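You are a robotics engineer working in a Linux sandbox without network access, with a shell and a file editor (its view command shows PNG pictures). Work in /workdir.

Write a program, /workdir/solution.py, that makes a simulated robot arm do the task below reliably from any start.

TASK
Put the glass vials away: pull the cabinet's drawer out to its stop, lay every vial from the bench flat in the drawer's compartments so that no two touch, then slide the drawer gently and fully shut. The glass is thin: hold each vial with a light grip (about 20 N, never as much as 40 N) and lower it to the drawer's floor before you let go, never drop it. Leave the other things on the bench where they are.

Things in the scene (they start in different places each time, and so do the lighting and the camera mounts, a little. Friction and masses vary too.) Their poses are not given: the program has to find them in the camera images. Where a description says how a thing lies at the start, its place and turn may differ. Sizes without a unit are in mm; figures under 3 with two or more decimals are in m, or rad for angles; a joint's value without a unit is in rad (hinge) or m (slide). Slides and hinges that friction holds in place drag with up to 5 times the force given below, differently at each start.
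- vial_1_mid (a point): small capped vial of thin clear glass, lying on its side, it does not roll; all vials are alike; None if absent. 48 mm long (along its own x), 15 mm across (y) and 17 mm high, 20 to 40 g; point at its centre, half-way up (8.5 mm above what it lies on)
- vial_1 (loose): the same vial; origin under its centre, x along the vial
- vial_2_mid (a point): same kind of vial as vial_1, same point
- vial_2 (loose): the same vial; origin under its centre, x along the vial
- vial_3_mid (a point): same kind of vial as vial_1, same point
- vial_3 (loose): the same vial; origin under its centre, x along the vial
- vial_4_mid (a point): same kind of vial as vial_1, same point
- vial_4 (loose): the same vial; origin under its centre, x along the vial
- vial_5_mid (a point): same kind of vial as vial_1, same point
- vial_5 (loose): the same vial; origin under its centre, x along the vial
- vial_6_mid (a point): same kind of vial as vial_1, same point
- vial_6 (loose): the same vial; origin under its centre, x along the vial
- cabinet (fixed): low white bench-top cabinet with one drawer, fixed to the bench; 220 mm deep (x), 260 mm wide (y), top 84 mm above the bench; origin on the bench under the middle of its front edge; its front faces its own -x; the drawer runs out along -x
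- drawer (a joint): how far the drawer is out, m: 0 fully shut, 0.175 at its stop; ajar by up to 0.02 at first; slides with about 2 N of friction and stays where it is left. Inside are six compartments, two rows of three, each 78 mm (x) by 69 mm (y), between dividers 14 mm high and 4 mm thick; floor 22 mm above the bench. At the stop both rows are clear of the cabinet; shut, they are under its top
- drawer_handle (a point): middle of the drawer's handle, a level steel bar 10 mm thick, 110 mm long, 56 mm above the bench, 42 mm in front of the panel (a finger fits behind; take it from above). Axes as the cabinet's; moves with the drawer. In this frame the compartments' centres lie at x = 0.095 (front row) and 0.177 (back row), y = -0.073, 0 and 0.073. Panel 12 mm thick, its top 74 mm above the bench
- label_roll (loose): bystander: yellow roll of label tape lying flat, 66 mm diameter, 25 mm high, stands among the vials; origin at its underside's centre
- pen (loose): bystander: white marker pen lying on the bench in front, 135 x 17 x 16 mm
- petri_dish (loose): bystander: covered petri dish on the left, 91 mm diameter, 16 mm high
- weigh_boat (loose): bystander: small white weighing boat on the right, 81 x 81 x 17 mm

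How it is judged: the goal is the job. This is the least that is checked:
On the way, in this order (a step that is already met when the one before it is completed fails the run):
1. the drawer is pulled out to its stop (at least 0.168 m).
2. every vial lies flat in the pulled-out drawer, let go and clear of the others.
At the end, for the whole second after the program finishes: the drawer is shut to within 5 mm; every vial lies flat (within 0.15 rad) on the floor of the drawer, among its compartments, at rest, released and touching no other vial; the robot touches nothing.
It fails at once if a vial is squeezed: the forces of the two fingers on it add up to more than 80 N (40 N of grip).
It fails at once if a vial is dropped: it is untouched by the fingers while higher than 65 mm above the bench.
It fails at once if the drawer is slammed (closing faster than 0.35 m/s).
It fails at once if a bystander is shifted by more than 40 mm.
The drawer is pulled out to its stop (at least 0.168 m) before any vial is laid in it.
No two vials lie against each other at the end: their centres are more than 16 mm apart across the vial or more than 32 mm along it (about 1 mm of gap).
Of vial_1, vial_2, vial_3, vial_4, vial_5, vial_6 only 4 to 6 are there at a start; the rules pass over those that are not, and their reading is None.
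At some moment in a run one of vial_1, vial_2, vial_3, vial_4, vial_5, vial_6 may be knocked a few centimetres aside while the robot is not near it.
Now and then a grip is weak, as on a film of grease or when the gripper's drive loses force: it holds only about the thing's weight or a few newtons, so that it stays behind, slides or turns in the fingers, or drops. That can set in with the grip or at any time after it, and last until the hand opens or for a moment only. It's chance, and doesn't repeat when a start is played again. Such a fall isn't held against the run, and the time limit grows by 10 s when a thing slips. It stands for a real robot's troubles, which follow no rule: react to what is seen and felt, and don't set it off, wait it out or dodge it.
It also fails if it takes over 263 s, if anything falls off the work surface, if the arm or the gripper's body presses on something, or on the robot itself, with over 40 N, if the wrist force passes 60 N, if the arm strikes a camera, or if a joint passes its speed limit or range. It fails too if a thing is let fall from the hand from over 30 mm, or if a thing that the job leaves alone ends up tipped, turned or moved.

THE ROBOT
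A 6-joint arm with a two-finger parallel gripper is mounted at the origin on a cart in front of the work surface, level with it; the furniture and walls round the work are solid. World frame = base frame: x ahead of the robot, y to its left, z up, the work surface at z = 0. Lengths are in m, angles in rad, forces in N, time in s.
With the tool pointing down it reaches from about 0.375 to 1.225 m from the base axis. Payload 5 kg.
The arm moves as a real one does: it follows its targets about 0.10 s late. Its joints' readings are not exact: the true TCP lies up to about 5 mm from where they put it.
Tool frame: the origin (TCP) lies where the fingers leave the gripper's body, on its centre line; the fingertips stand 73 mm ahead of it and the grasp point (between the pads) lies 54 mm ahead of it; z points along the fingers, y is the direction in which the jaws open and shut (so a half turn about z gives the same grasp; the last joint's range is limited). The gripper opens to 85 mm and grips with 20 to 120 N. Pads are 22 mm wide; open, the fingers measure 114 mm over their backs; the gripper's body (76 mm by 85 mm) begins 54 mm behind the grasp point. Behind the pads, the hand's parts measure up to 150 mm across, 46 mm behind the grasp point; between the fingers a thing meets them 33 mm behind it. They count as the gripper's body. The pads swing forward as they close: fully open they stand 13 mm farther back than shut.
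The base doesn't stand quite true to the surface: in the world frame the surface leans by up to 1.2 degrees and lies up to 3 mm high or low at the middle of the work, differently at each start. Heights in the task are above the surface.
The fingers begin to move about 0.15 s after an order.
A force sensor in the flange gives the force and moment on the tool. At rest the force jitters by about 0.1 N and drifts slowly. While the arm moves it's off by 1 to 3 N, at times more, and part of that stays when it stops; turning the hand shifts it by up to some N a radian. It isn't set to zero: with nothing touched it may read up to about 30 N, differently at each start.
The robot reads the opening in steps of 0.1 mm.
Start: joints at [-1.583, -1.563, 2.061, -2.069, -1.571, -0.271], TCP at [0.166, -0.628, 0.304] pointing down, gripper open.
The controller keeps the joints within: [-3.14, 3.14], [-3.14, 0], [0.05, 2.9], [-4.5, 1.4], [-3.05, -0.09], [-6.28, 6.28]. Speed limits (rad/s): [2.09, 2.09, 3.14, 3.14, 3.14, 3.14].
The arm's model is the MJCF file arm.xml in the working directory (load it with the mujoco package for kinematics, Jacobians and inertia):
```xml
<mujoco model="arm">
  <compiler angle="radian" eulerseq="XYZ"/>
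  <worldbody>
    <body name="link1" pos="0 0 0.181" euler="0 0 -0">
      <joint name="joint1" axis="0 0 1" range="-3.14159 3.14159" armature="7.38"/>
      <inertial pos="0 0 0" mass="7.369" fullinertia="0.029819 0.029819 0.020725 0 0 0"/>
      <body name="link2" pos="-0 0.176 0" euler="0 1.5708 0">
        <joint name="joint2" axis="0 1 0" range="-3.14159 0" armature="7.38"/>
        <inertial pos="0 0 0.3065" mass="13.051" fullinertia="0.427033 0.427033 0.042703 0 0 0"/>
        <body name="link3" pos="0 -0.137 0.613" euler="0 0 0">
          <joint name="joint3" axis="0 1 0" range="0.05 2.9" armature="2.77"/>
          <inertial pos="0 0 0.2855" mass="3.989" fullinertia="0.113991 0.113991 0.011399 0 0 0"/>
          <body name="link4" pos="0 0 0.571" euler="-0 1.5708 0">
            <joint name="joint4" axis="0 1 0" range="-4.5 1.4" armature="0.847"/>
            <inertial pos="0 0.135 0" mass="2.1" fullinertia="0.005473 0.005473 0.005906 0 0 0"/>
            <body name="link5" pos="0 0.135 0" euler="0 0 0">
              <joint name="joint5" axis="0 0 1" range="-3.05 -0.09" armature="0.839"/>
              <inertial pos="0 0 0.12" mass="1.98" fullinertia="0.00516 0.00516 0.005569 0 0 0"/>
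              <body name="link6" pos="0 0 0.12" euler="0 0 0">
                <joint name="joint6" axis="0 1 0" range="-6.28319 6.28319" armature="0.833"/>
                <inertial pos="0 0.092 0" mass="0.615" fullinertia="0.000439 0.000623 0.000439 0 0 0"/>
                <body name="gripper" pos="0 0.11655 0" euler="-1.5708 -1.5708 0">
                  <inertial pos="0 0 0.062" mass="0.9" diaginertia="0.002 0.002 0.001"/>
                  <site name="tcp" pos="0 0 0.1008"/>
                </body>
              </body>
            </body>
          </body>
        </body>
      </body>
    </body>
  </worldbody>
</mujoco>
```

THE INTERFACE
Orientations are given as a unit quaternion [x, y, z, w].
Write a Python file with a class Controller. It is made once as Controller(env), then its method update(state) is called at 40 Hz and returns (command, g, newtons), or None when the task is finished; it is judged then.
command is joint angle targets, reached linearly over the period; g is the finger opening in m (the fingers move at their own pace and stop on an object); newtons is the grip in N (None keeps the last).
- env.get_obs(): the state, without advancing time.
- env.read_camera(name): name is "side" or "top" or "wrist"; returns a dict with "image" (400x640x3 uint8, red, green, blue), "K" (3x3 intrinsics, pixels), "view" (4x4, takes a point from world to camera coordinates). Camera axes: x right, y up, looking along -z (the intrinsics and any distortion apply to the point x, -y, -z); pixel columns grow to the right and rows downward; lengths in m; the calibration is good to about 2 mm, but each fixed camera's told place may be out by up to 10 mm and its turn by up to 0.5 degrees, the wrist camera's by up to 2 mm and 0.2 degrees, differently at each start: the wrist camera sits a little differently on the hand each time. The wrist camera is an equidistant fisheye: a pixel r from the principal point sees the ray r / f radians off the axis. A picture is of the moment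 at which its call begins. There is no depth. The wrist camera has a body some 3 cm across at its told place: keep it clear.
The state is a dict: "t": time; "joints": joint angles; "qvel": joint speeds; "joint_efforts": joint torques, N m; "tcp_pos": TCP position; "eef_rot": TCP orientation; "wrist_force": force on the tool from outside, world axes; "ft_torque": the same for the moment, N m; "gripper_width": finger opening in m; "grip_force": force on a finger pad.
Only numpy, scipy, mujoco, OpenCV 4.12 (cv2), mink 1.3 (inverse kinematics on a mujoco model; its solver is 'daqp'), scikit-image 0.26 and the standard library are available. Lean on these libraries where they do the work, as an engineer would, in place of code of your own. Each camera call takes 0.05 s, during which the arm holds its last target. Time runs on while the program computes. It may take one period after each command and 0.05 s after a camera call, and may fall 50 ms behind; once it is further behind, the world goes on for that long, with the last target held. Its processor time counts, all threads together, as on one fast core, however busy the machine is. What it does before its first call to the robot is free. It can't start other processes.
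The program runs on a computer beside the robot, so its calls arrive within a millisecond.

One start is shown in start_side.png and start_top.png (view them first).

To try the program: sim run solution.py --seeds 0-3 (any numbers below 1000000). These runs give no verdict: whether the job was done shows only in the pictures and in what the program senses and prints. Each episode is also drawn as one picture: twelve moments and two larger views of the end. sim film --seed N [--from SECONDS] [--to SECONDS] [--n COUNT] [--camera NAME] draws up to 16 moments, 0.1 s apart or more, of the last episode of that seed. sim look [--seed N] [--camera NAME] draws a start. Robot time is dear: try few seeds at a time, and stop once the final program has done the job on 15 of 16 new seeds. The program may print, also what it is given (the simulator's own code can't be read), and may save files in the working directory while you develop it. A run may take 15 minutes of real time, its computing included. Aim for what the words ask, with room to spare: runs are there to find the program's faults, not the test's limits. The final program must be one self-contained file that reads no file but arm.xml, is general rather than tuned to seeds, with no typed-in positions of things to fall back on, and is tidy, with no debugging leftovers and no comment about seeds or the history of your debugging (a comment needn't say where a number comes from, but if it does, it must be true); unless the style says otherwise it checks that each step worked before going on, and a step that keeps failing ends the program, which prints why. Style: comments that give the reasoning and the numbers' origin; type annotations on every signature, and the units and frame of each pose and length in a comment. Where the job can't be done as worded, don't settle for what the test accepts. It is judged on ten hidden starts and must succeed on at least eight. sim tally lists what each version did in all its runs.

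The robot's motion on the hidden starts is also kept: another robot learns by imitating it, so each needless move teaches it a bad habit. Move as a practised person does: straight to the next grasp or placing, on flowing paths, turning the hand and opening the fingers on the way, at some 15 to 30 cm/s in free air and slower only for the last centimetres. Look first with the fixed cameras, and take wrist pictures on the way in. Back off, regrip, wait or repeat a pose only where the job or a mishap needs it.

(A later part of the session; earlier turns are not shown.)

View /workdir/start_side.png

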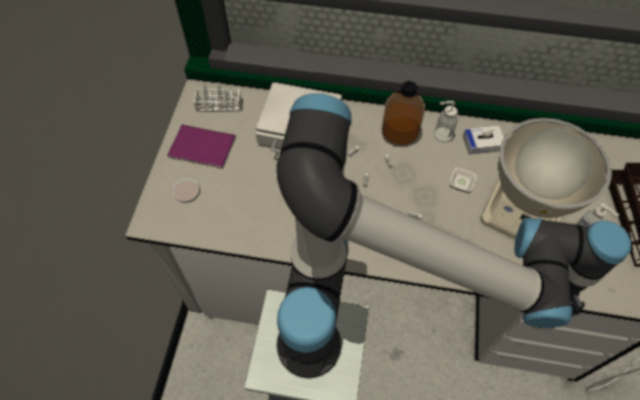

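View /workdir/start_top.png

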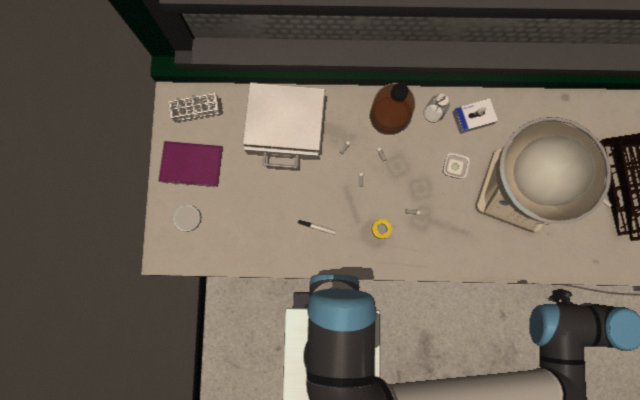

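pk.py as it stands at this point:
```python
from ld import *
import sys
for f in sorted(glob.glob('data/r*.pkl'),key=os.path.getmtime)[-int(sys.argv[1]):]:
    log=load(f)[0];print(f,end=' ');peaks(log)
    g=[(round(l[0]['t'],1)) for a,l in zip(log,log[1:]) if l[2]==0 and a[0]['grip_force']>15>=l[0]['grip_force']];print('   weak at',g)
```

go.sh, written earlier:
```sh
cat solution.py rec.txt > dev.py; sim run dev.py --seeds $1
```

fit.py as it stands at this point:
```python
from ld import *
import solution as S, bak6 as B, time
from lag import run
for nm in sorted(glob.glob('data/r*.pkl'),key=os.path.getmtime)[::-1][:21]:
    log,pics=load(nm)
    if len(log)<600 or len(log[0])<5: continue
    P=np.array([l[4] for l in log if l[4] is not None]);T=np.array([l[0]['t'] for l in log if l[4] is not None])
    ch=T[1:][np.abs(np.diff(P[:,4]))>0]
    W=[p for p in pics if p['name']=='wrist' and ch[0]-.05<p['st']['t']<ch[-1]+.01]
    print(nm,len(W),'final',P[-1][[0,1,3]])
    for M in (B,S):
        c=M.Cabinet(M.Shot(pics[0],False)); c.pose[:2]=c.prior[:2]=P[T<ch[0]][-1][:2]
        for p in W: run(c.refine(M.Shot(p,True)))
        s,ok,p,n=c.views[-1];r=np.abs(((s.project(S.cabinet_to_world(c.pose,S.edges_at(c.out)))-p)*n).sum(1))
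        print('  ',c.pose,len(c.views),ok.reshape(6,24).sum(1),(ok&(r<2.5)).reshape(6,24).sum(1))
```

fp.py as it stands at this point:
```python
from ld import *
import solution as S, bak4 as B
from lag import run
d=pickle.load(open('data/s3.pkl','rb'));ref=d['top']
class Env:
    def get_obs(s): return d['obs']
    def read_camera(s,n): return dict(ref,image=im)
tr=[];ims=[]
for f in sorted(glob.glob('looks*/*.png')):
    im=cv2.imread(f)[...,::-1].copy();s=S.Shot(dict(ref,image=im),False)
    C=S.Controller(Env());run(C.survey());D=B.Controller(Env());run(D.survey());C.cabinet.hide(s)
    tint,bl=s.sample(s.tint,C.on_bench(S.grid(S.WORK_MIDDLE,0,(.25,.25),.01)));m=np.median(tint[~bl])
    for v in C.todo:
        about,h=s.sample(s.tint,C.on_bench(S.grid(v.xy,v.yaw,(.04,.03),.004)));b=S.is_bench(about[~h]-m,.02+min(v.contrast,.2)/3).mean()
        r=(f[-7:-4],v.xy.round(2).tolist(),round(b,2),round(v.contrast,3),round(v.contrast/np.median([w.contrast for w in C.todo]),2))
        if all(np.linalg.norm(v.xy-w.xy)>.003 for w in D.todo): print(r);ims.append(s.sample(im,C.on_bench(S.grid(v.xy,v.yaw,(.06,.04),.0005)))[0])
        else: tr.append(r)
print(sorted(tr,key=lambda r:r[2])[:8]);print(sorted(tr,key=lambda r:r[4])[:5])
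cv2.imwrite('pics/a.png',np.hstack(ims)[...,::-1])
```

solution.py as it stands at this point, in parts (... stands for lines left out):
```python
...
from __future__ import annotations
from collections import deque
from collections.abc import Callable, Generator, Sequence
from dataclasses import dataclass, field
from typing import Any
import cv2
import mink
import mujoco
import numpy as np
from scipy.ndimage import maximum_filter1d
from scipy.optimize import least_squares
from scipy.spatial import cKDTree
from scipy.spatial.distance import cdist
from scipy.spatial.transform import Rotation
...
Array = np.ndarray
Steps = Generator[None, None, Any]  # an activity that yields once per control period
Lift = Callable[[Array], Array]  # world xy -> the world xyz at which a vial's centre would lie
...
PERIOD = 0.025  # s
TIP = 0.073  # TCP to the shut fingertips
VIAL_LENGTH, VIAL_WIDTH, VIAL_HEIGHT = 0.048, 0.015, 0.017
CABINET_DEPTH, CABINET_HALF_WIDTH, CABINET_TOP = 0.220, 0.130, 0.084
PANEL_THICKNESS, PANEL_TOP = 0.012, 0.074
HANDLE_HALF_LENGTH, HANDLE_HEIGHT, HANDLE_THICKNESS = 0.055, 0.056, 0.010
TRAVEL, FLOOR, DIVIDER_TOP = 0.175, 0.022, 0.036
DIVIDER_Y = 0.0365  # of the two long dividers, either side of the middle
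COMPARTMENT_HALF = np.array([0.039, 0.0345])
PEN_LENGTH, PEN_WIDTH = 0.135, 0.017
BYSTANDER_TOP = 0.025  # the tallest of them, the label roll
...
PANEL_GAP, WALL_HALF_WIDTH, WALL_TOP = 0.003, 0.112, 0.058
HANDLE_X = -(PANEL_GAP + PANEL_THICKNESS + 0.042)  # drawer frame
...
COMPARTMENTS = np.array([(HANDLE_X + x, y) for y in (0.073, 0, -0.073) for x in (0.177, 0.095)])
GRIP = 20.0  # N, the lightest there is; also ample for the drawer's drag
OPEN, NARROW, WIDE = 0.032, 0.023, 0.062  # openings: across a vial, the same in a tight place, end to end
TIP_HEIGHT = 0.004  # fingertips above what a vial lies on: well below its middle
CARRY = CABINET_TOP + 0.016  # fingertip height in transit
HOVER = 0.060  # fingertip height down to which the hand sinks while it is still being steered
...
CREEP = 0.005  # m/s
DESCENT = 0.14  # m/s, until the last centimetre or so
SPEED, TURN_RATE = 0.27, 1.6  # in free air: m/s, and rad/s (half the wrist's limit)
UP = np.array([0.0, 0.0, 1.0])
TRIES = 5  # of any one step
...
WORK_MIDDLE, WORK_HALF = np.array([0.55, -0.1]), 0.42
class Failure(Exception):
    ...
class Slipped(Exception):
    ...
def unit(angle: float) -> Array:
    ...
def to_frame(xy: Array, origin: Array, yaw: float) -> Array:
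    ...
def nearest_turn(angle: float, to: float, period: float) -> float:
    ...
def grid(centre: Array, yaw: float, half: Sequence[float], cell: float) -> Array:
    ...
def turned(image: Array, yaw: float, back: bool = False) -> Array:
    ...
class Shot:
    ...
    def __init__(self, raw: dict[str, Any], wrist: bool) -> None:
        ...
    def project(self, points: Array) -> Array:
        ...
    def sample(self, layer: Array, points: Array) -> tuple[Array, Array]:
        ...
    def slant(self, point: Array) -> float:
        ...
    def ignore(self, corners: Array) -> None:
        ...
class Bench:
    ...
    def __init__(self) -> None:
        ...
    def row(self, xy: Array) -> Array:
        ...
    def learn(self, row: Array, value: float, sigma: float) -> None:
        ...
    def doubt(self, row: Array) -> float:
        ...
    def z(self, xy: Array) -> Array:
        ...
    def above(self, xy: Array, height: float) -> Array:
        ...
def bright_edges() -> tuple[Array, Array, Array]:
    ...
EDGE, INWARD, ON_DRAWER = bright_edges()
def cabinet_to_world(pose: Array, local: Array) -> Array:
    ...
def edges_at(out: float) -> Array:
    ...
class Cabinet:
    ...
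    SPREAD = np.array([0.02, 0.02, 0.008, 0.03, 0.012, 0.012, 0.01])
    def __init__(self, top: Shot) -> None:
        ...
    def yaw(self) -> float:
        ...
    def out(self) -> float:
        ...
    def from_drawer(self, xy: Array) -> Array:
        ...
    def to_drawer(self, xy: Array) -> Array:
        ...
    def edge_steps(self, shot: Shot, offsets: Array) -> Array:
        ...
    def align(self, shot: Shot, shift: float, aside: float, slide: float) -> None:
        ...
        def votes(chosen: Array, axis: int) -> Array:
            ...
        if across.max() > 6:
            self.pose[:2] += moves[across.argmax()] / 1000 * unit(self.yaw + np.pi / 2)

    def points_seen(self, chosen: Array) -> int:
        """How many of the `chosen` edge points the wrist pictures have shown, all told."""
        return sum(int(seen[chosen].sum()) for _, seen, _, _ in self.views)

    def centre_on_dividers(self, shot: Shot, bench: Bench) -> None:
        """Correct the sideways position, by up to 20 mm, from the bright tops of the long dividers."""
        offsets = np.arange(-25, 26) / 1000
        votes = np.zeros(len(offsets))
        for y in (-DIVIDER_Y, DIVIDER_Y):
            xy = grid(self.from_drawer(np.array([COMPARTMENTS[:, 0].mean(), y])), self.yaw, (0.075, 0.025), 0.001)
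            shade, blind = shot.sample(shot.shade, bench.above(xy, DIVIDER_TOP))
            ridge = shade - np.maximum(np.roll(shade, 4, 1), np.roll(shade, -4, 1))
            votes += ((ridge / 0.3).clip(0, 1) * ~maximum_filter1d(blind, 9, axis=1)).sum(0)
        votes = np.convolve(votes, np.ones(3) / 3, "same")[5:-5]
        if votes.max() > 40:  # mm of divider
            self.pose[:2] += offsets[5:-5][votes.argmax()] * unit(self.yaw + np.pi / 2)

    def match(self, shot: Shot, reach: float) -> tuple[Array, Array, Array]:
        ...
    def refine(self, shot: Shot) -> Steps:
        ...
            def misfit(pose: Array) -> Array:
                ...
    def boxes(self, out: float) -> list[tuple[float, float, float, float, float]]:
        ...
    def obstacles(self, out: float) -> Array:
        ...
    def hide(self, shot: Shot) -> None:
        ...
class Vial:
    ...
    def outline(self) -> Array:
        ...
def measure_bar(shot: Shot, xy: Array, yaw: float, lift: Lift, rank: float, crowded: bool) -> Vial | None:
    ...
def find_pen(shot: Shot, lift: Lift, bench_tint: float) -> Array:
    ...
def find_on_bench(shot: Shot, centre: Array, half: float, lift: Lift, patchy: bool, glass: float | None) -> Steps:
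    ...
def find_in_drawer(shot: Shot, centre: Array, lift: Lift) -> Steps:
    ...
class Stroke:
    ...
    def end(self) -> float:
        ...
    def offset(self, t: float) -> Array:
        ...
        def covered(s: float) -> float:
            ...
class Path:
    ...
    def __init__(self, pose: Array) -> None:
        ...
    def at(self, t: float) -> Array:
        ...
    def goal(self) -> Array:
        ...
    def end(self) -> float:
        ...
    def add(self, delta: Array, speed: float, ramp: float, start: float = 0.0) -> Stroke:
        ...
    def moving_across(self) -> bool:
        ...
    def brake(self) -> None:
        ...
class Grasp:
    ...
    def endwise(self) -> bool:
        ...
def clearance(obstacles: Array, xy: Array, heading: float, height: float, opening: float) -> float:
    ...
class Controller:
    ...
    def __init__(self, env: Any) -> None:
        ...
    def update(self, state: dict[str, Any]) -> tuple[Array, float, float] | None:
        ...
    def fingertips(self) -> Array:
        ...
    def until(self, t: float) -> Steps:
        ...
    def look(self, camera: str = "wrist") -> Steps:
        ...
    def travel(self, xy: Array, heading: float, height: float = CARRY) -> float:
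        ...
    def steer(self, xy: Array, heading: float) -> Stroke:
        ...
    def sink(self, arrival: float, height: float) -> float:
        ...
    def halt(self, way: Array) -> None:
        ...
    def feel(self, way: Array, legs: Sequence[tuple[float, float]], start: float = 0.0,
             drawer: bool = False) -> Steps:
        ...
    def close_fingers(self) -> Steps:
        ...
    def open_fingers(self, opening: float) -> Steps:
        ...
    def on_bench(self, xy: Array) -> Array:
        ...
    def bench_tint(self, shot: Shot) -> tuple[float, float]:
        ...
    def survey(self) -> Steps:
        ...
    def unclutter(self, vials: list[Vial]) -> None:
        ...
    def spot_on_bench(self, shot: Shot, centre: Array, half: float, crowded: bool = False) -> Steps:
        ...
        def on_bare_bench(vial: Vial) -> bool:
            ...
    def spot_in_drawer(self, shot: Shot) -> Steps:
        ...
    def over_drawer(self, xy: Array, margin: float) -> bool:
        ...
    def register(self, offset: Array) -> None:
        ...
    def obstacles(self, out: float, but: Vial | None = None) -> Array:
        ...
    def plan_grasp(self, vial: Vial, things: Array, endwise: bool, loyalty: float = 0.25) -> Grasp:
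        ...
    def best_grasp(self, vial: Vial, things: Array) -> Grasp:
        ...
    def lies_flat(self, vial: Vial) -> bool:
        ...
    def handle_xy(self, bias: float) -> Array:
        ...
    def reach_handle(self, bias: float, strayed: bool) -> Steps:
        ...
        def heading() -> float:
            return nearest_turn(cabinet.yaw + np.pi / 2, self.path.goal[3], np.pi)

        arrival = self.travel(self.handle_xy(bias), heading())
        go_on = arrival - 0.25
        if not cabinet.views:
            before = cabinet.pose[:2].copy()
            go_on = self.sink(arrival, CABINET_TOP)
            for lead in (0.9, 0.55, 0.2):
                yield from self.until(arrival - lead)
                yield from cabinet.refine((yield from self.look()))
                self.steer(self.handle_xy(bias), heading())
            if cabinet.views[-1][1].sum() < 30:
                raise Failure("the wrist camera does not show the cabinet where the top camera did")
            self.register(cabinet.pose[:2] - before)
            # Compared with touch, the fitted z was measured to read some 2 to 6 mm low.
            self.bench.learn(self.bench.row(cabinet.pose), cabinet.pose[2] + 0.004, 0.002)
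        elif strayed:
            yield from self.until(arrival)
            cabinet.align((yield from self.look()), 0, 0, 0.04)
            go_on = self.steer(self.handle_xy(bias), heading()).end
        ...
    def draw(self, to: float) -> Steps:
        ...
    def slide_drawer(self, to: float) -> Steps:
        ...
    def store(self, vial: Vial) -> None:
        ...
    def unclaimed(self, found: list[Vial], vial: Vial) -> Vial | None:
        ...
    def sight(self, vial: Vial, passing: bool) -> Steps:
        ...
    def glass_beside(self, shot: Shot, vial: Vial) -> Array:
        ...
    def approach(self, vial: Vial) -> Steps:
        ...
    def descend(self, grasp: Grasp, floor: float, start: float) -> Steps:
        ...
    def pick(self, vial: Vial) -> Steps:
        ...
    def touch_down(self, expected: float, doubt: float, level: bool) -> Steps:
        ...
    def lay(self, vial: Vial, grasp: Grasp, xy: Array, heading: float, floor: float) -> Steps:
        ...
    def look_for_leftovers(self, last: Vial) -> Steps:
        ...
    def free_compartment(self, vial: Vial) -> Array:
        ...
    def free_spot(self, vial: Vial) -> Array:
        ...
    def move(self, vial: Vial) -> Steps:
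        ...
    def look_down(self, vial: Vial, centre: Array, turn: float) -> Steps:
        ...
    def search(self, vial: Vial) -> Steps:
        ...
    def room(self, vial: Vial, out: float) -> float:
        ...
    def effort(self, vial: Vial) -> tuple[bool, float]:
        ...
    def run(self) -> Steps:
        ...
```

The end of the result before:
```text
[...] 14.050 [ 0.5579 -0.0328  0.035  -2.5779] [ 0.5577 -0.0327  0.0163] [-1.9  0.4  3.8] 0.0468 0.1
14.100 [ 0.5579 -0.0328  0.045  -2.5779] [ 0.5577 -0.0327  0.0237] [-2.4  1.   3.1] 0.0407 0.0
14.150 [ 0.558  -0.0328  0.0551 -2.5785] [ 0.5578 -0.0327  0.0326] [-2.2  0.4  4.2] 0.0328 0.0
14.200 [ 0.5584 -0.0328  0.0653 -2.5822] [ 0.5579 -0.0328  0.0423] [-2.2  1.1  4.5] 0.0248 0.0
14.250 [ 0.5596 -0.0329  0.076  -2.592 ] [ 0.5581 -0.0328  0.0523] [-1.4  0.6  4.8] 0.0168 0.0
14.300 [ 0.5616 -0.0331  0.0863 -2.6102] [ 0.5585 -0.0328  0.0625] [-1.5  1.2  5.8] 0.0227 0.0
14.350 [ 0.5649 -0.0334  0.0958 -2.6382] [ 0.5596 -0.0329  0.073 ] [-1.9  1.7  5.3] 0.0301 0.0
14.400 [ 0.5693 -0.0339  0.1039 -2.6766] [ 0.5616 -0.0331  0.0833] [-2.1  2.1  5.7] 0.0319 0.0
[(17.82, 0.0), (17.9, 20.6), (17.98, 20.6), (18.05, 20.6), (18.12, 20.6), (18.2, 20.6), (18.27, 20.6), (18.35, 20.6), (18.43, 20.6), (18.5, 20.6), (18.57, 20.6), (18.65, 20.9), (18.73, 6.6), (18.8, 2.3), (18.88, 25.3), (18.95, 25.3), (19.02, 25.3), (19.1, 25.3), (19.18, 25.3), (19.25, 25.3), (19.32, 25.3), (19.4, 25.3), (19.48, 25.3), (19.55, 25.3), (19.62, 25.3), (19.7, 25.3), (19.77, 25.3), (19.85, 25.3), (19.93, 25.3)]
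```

```bash
cd /workdir && cat > ed.py <<'EOF'
s = open('solution.py').read()
def rep(a, b, n=1):
    global s
    assert s.count(a) == n, (s.count(a), a)
    s = s.replace(a, b)
rep('''    def centre_on_dividers(''', '''    def front_found(self) -> bool:
        """Whether the last wrist picture showed the front edge and both of the panel's where the
        pose has them. A sound fit finds 11 to 19 of the 24 points on each; the hand hides the rest."""
        return bool(self.views[-1][1].reshape(6, -1)[[0, 4, 5]].sum(1).min() >= 7)

    def centre_on_dividers(''')
rep('''            if cabinet.views[-1][1].sum() < 30:
                raise Failure("the wrist camera does not show the cabinet where the top camera did")
''', '''            if not cabinet.front_found():  # a sharp picture, at rest, has to settle it
                yield from self.until(self.path.end + 0.1)
                cabinet.views = []
                yield from cabinet.refine((yield from self.look()))
                go_on = self.steer(self.handle_xy(bias), heading()).end
            if not cabinet.front_found():
                raise Failure("the wrist camera does not show the cabinet where the top camera did")
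''')
rep('''                self.steer(self.handle_xy(bias), heading())
            if not''', '''                correction = self.steer(self.handle_xy(bias), heading())
            if np.linalg.norm(correction.delta[:2]) > 0.005:  # too much to make up on the way down
                go_on = max(go_on, correction.end - 0.1)
            if not''')
open('solution.py', 'w').write(s)
s=open('fit.py').read()
s=s.replace("        for p in W: run(c.refine(M.Shot(p,True)))","""        class Env:
            def get_obs(s): return log[0][0]
            def read_camera(s,n): return p
        C=M.Controller(Env())
        for p in W: C.state=p['st'];run(c.refine(run(C.look())))""")
open('fit.py','w').write(s)
EOF
python ed.py; python fit.py | cut -c1-125; sed -n '/def reach_handle/,/def draw/p' solution.py
```

```text
data/r36160_957.pkl 3 final [ 0.6184  0.0796 -0.104 ]
   [ 0.6184  0.0796 -0.0011 -0.104  -0.0007  0.0003  0.0074] 3 [12  1 22  1  1  9] [11  1 21  1  1  6]
   [ 0.6368  0.0773 -0.0029 -0.1022  0.0087 -0.0001  0.0016] 1 [15  2 21  1 12 14] [15  2 21  1 12 14]
data/r34997_289.pkl 2 final [0.5895 0.054  0.0252]
   [ 0.5872  0.055  -0.0017  0.0252  0.0152  0.0034  0.0159] 2 [16  1 18  8 13 16] [16  1 16  8 13 14]
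   [ 0.5872  0.0549 -0.0017  0.0251  0.015   0.0029  0.0159] 2 [16  1 18  8 13 16] [16  1 16  8 13 14]
data/r34997_288.pkl 3 final [0.583  0.2162 0.0276]
   [ 0.5819  0.2172 -0.0067  0.0276 -0.0029 -0.0087  0.0152] 3 [16 12 20 11 18 17] [16 12 19 11 16 17]
   [ 0.5817  0.2173 -0.0065  0.028  -0.0038 -0.0073  0.0151] 3 [16 11 20 10 18 17] [16 11 19 10 16 17]
data/r30063_57.pkl 3 final [0.5824 0.2163 0.0285]
   [ 0.5816  0.2173 -0.0061  0.0285 -0.0033 -0.007   0.0151] 3 [16 10 19 11 18 17] [16 10 19  9 17 17]
   [ 0.5815  0.2173 -0.0061  0.0284 -0.0033 -0.0068  0.0151] 3 [16 10 19 11 18 17] [16 10 19 10 17 17]
data/r29415_767.pkl 3 final [0.6172 0.109  0.0261]
   [ 0.6164  0.114  -0.0028  0.026   0.0096  0.0002  0.002 ] 3 [16  1 20 12 19 18] [16  1 20 12 17 18]
   [ 0.6165  0.114  -0.0029  0.0259  0.0097  0.0002  0.002 ] 3 [16  1 20 12 19 18] [16  1 20 12 17 18]
data/r29415_766.pkl 3 final [ 0.65    0.0659 -0.0557]
   [ 0.6488  0.0678 -0.0039 -0.0554  0.0094 -0.0021  0.0133] 3 [15  0 19  7 19 18] [15  0 19  7 19 18]
   [ 0.6488  0.0678 -0.0039 -0.0554  0.0094 -0.0021  0.0133] 3 [15  0 19  7 19 18] [15  0 19  7 19 18]
data/r27472_345.pkl 3 final [0.6028 0.1141 0.1174]
   [ 0.6013  0.115  -0.0001  0.1168  0.0074 -0.0085  0.0142] 3 [15  1 17 13 19 16] [15  1 17 13 19 15]
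   [ 0.6013  0.115  -0.0001  0.1168  0.0074 -0.0085  0.0142] 3 [15  1 17 13 19 16] [15  1 17 13 19 15]
data/r27222_224.pkl 3 final [ 0.6938  0.0538 -0.0277]
   [ 0.6936  0.0562 -0.0012 -0.0296  0.0077 -0.0112  0.0025] 3 [17  1 20  2 14 16] [17  1 20  2 14 16]
   [ 0.693   0.0567  0.0001 -0.028   0.0054 -0.0029  0.0024] 3 [17  1 20  0 14 16] [17  1 20  0 14 16]
data/r26736_951.pkl 2 final [ 0.6848  0.0738 -0.0753]
   [ 0.6837  0.0772 -0.0039 -0.0783 -0.0059 -0.0022  0.0127] 2 [17  1 18  1 14 18] [17  1 18  1 14 18]
   [ 0.6837  0.0772 -0.0039 -0.0783 -0.0058 -0.0022  0.0127] 2 [17  1 18  1 14 18] [17  1 18  1 14 18]
data/r26736_950.pkl 3 final [0.5917 0.1129 0.1268]
   [ 0.5958  0.1144  0.004   0.1256 -0.0093 -0.0027  0.0135] 3 [15  9 15  7 11 13] [14  9 15  7  0 13]
   [ 0.5958  0.1144  0.004   0.1256 -0.0094 -0.0024  0.0135] 3 [15  9 16  7 11 13] [14  9 16  7  0 13]
data/r26501_837.pkl 3 final [0.6606 0.1628 0.0361]
   [ 0.6602  0.1659 -0.0049  0.0356  0.007   0.01    0.0114] 3 [16  5 20 10 18 18] [16  5 20 10 18 14]
   [ 0.6602  0.1659 -0.0049  0.0357  0.007   0.01    0.0114] 3 [16  5 20 10 18 18] [16  5 20 10 18 14]
data/r26501_838.pkl 3 final [ 0.6565  0.1515 -0.0711]
   [ 0.6575  0.155  -0.0005 -0.0733  0.0174 -0.0072  0.0094] 3 [16  1 19  6 18 17] [16  1 19  6 18 16]
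   [ 0.6575  0.155  -0.0005 -0.0733  0.0175 -0.0071  0.0094] 3 [16  1 19  6 18 17] [16  1 19  6 18 16]
data/r26042_686.pkl 2 final [ 0.6269  0.0883 -0.0579]
   [ 0.6269  0.0909 -0.003  -0.0597 -0.0012  0.0011  0.0038] 2 [16  0 19  0 14 16] [15  0 19  0 13 16]
   [ 0.6269  0.0909 -0.003  -0.0597 -0.0013  0.001   0.0038] 2 [16  0 19  0 14 16] [15  0 19  0 14 16]
data/r25841_656.pkl 3 final [ 0.6953  0.0512 -0.0153]
   [ 0.6941  0.0508 -0.0052 -0.0189 -0.0185 -0.0002  0.0175] 3 [16  1  0 16 16 15] [16  1  0 15 16 11]
   [ 0.694   0.0508 -0.0052 -0.0178 -0.0209  0.0001  0.0175] 3 [16  1  0 15 16 15] [16  1  0 15 16 14]
data/r25186_450.pkl 3 final [ 0.6944  0.0354 -0.0161]
   [ 0.6915  0.0522 -0.005  -0.0157 -0.0471  0.0044  0.0177] 3 [18  0  0 14 16 16] [18  0  0 13 16 16]
   [ 0.6916  0.0522 -0.005  -0.0158 -0.0468  0.0041  0.0177] 3 [18  0  0 14 16 16] [18  0  0 13 16 16]
data/r24915_326.pkl 3 final [ 0.6348  0.15   -0.0996]
   [ 0.6344  0.1504 -0.0054 -0.1013 -0.0013 -0.0071  0.0104] 3 [16  0 20  7 18 17] [16  0 20  7 18 14]
   [ 0.6344  0.1504 -0.0055 -0.1013 -0.0012 -0.007   0.0104] 3 [16  0 20  7 18 17] [16  0 20  7 18 15]
data/r24915_325.pkl 3 final [ 0.6504  0.1648 -0.0474]
   [ 0.649   0.1652 -0.0045 -0.0478  0.0034  0.0114 -0.0012] 3 [16  2 21  8 19 17] [16  2 21  7 19 16]
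   [ 0.649   0.1652 -0.0045 -0.0478  0.0034  0.0116 -0.0012] 3 [16  2 21  8 19 17] [16  2 21  7 19 16]
data/r24737_297.pkl 2 final [0.6466 0.0595 0.011 ]
   [ 0.6454  0.0602  0.0007  0.0145  0.0037 -0.0044  0.003 ] 2 [16  1 19  0 14 17] [16  1 19  0 14 17]
   [ 0.6454  0.0602  0.0007  0.0145  0.0037 -0.0045  0.003 ] 2 [16  1 19  0 14 17] [16  1 19  0 14 17]
data/r24417_168.pkl 3 final [0.6507 0.2221 0.1371]
   [ 0.6523  0.2221 -0.0073  0.1353  0.0044 -0.0009  0.0039] 3 [16  0 20 10 19 17] [16  0 20 10 19 17]
   [ 0.6524  0.2223 -0.0069  0.1365  0.0066  0.0035  0.004 ] 3 [16  0 20  7 19 17] [16  0 20  7 19 17]
    def reach_handle(self, bias: float, strayed: bool) -> Steps:
        """Lower the open fingers round the handle, `bias` (m) further out than it seems to be;
        `strayed` says that the drawer may not be where it was left."""
        cabinet = self.cabinet
        self.opening = OPEN + 0.002  # leaves the back finger 10 mm from the panel, 12 from the bar

        def heading() -> float:
            return nearest_turn(cabinet.yaw + np.pi / 2, self.path.goal[3], np.pi)

        arrival = self.travel(self.handle_xy(bias), heading())
        go_on = arrival - 0.25
        if not cabinet.views:
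            before = cabinet.pose[:2].copy()
            go_on = self.sink(arrival, CABINET_TOP)
            for lead in (0.9, 0.55, 0.2):
                yield from self.until(arrival - lead)
                yield from cabinet.refine((yield from self.look()))
                correction = self.steer(self.handle_xy(bias), heading())
            if np.linalg.norm(correction.delta[:2]) > 0.005:  # too much to make up on the way down
                go_on = max(go_on, correction.end - 0.1)
            if not cabinet.front_found():  # a sharp picture, at rest, has to settle it
                yield from self.until(self.path.end + 0.1)
                cabinet.views = []
                yield from cabinet.refine((yield from self.look()))
                go_on = self.steer(self.handle_xy(bias), heading()).end
            if not cabinet.front_found():
                raise Failure("the wrist camera does not show the cabinet where the top camera did")
            self.register(cabinet.pose[:2] - before)
            # Compared with touch, the fitted z was measured to read some 2 to 6 mm low.
            self.bench.learn(self.bench.row(cabinet.pose), cabinet.pose[2] + 0.004, 0.002)
        elif strayed:
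            yield from self.until(arrival)
            cabinet.align((yield from self.look()), 0, 0, 0.04)
            go_on = self.steer(self.handle_xy(bias), heading()).end
        # Fingertips 16 mm below the bar, which puts it near the middle of the pads.
        drop = self.path.goal[2] - self.bench.z(self.path.goal) - (HANDLE_HEIGHT - 0.016)
        yield from self.until(go_on - PERIOD)
        yield from self.feel(-UP, [(drop, 0.12)])

    def draw(self, to: float) -> Steps:
```

```bash
cd /workdir && python - <<'EOF'
s=open('solution.py').read()
a='''            if not cabinet.front_found():
                raise Failure('''
assert a in s
s=s.replace(a,'''            if cabinet.views[-1][1].sum() < 30:  # edge points; a sound fit has some 70
                raise Failure(''')
open('solution.py','w').write(s)
EOF
cp $(sim film --seed 611 --from 16 --to 46 --n 16 --camera wrist | grep -o '/workdir.*png') pics/c.png; sh go.sh 610 2>&1 | grep -v 'sight True' | cut -c1-150; python pk.py 1
```

View /workdir/pics/c.png

```text
seed 610: ran (73.93 s)
  peaks (forces smoothed over 0.04 s; joint_speed as a share of its limit): {'wrist_N': 21.19, 'joint_speed': 0.64}
  printed:
    data/r36336_86.pkl
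      4.0-7.1 feel empty True h=0.4 legs [48. 72.] plane [0. 0. 0.]  
      7.5 grip 0.0143 25.0
      8.8-10.3 feel held True h=3.8 legs [49.  54.4 81. ] plane [ 0.001  -0.0007  0.0006]  
      12.2-13.4 feel empty False h=4.2 legs [54. 56.] plane [ 0.0009 -0.0006  0.0021]  
      13.7 grip 0.0463 20.7
      15.3-16.9 feel held True h=5.1 legs [47.4 52.9 80.8] plane [ 0.0009 -0.0006  0.0021]  
      19.7-20.3 feel empty False h=44.5 legs [44.5] plane [ 0.0013  0.0009 -0.0041]  
      20.7 grip 0.0091 25.3
      20.7-24.6 feel drawer True h=39.0 legs [157.6 164.6 179.6] plane [ 0.0013  0.0009 -0.0041] out -0.1763 [ 0.637   0.0771 -0.004  -0.1015  0.0078 
      26.0 sight False [ 0.5527 -0.1654] [0. 0.] inf
      26.9-28.0 feel empty False h=4.2 legs [54. 56.] plane [ 0.0014  0.0047 -0.0035]  
      28.4 grip 0.0143 23.7
      30.4-32.5 feel held True h=26.1 legs [23.1 29.1 58.9] plane [ 0.0014  0.0047 -0.0035]  
      35.1-36.2 feel empty False h=4.3 legs [54. 56.] plane [ 0.0014  0.0047 -0.0036]  
      36.5 grip 0.0143 23.6
      38.5-40.0 feel held True h=26.0 legs [26.9 32.3 58.9] plane [ 0.0014  0.0047 -0.0036]  
      41.3 sight False [ 0.6179 -0.1228] [0. 0.] inf
      41.8 sight False [ 0.6179 -0.1228] [0. 0.] inf
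      42.2-43.6 feel empty False h=4.2 legs [94. 96.] plane [ 0.0014  0.0047 -0.0036]  
      44.0 grip 0.0143 23.7
      45.8-47.3 feel held True h=25.9 legs [27.2 32.5 58.9] plane [ 0.0014  0.0047 -0.0036]  
      49.9-51.0 feel empty False h=4.3 legs [54. 56.] plane [ 0.0014  0.0049 -0.0038]  
      51.4 grip 0.0143 23.7
    The vial slipped out of the fingers; going back for it.
      51.9 sight False [ 0.6412 -0.3023] [0. 0.] inf
      52.8-53.9 feel empty False h=4.3 legs [54. 56.] plane [ 0.0014  0.0049 -0.0038]  
      54.2 grip 0.0143 23.7
      56.5-58.3 feel held True h=25.7 legs [26.1 31.5 58.9] plane [ 0.0014  0.0049 -0.0038]  
      60.8-62.0 feel empty False h=4.2 legs [54. 56.] plane [ 0.0015  0.0058 -0.0041]  
      62.4 grip 0.0143 23.6
      64.5-66.2 feel held True h=26.3 legs [26.  31.5 58.9] plane [ 0.0015  0.0058 -0.0041]  
      67.8-68.6 feel empty False h=44.7 legs [60.] plane [ 0.0015  0.0062 -0.004 ]  
      69.0 grip 0.0091 26.7
      69.0-71.5 feel drawer True h=40.1 legs [169.2 171.2 181.2] plane [ 0.0015  0.0062 -0.004 ] out 0.0006 [ 0.6355  0.0753 -0.004  -0.1015  0.0078  
    Done: 5 vials are in the drawer, and it is shut.
seed 610 drawn, picture: /workdir/pics/film_54_610.png
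1 run
data/r36336_86.pkl peaks [(7.1, 23), (10.3, 11), (13.7, 11), (20.6, 19), (21.8, 12), (24.6, 23), (69.2, 14), (69.8, 12), (71.6, 19)] grip max 27.8 gaps []
   weak at [51.5]
```

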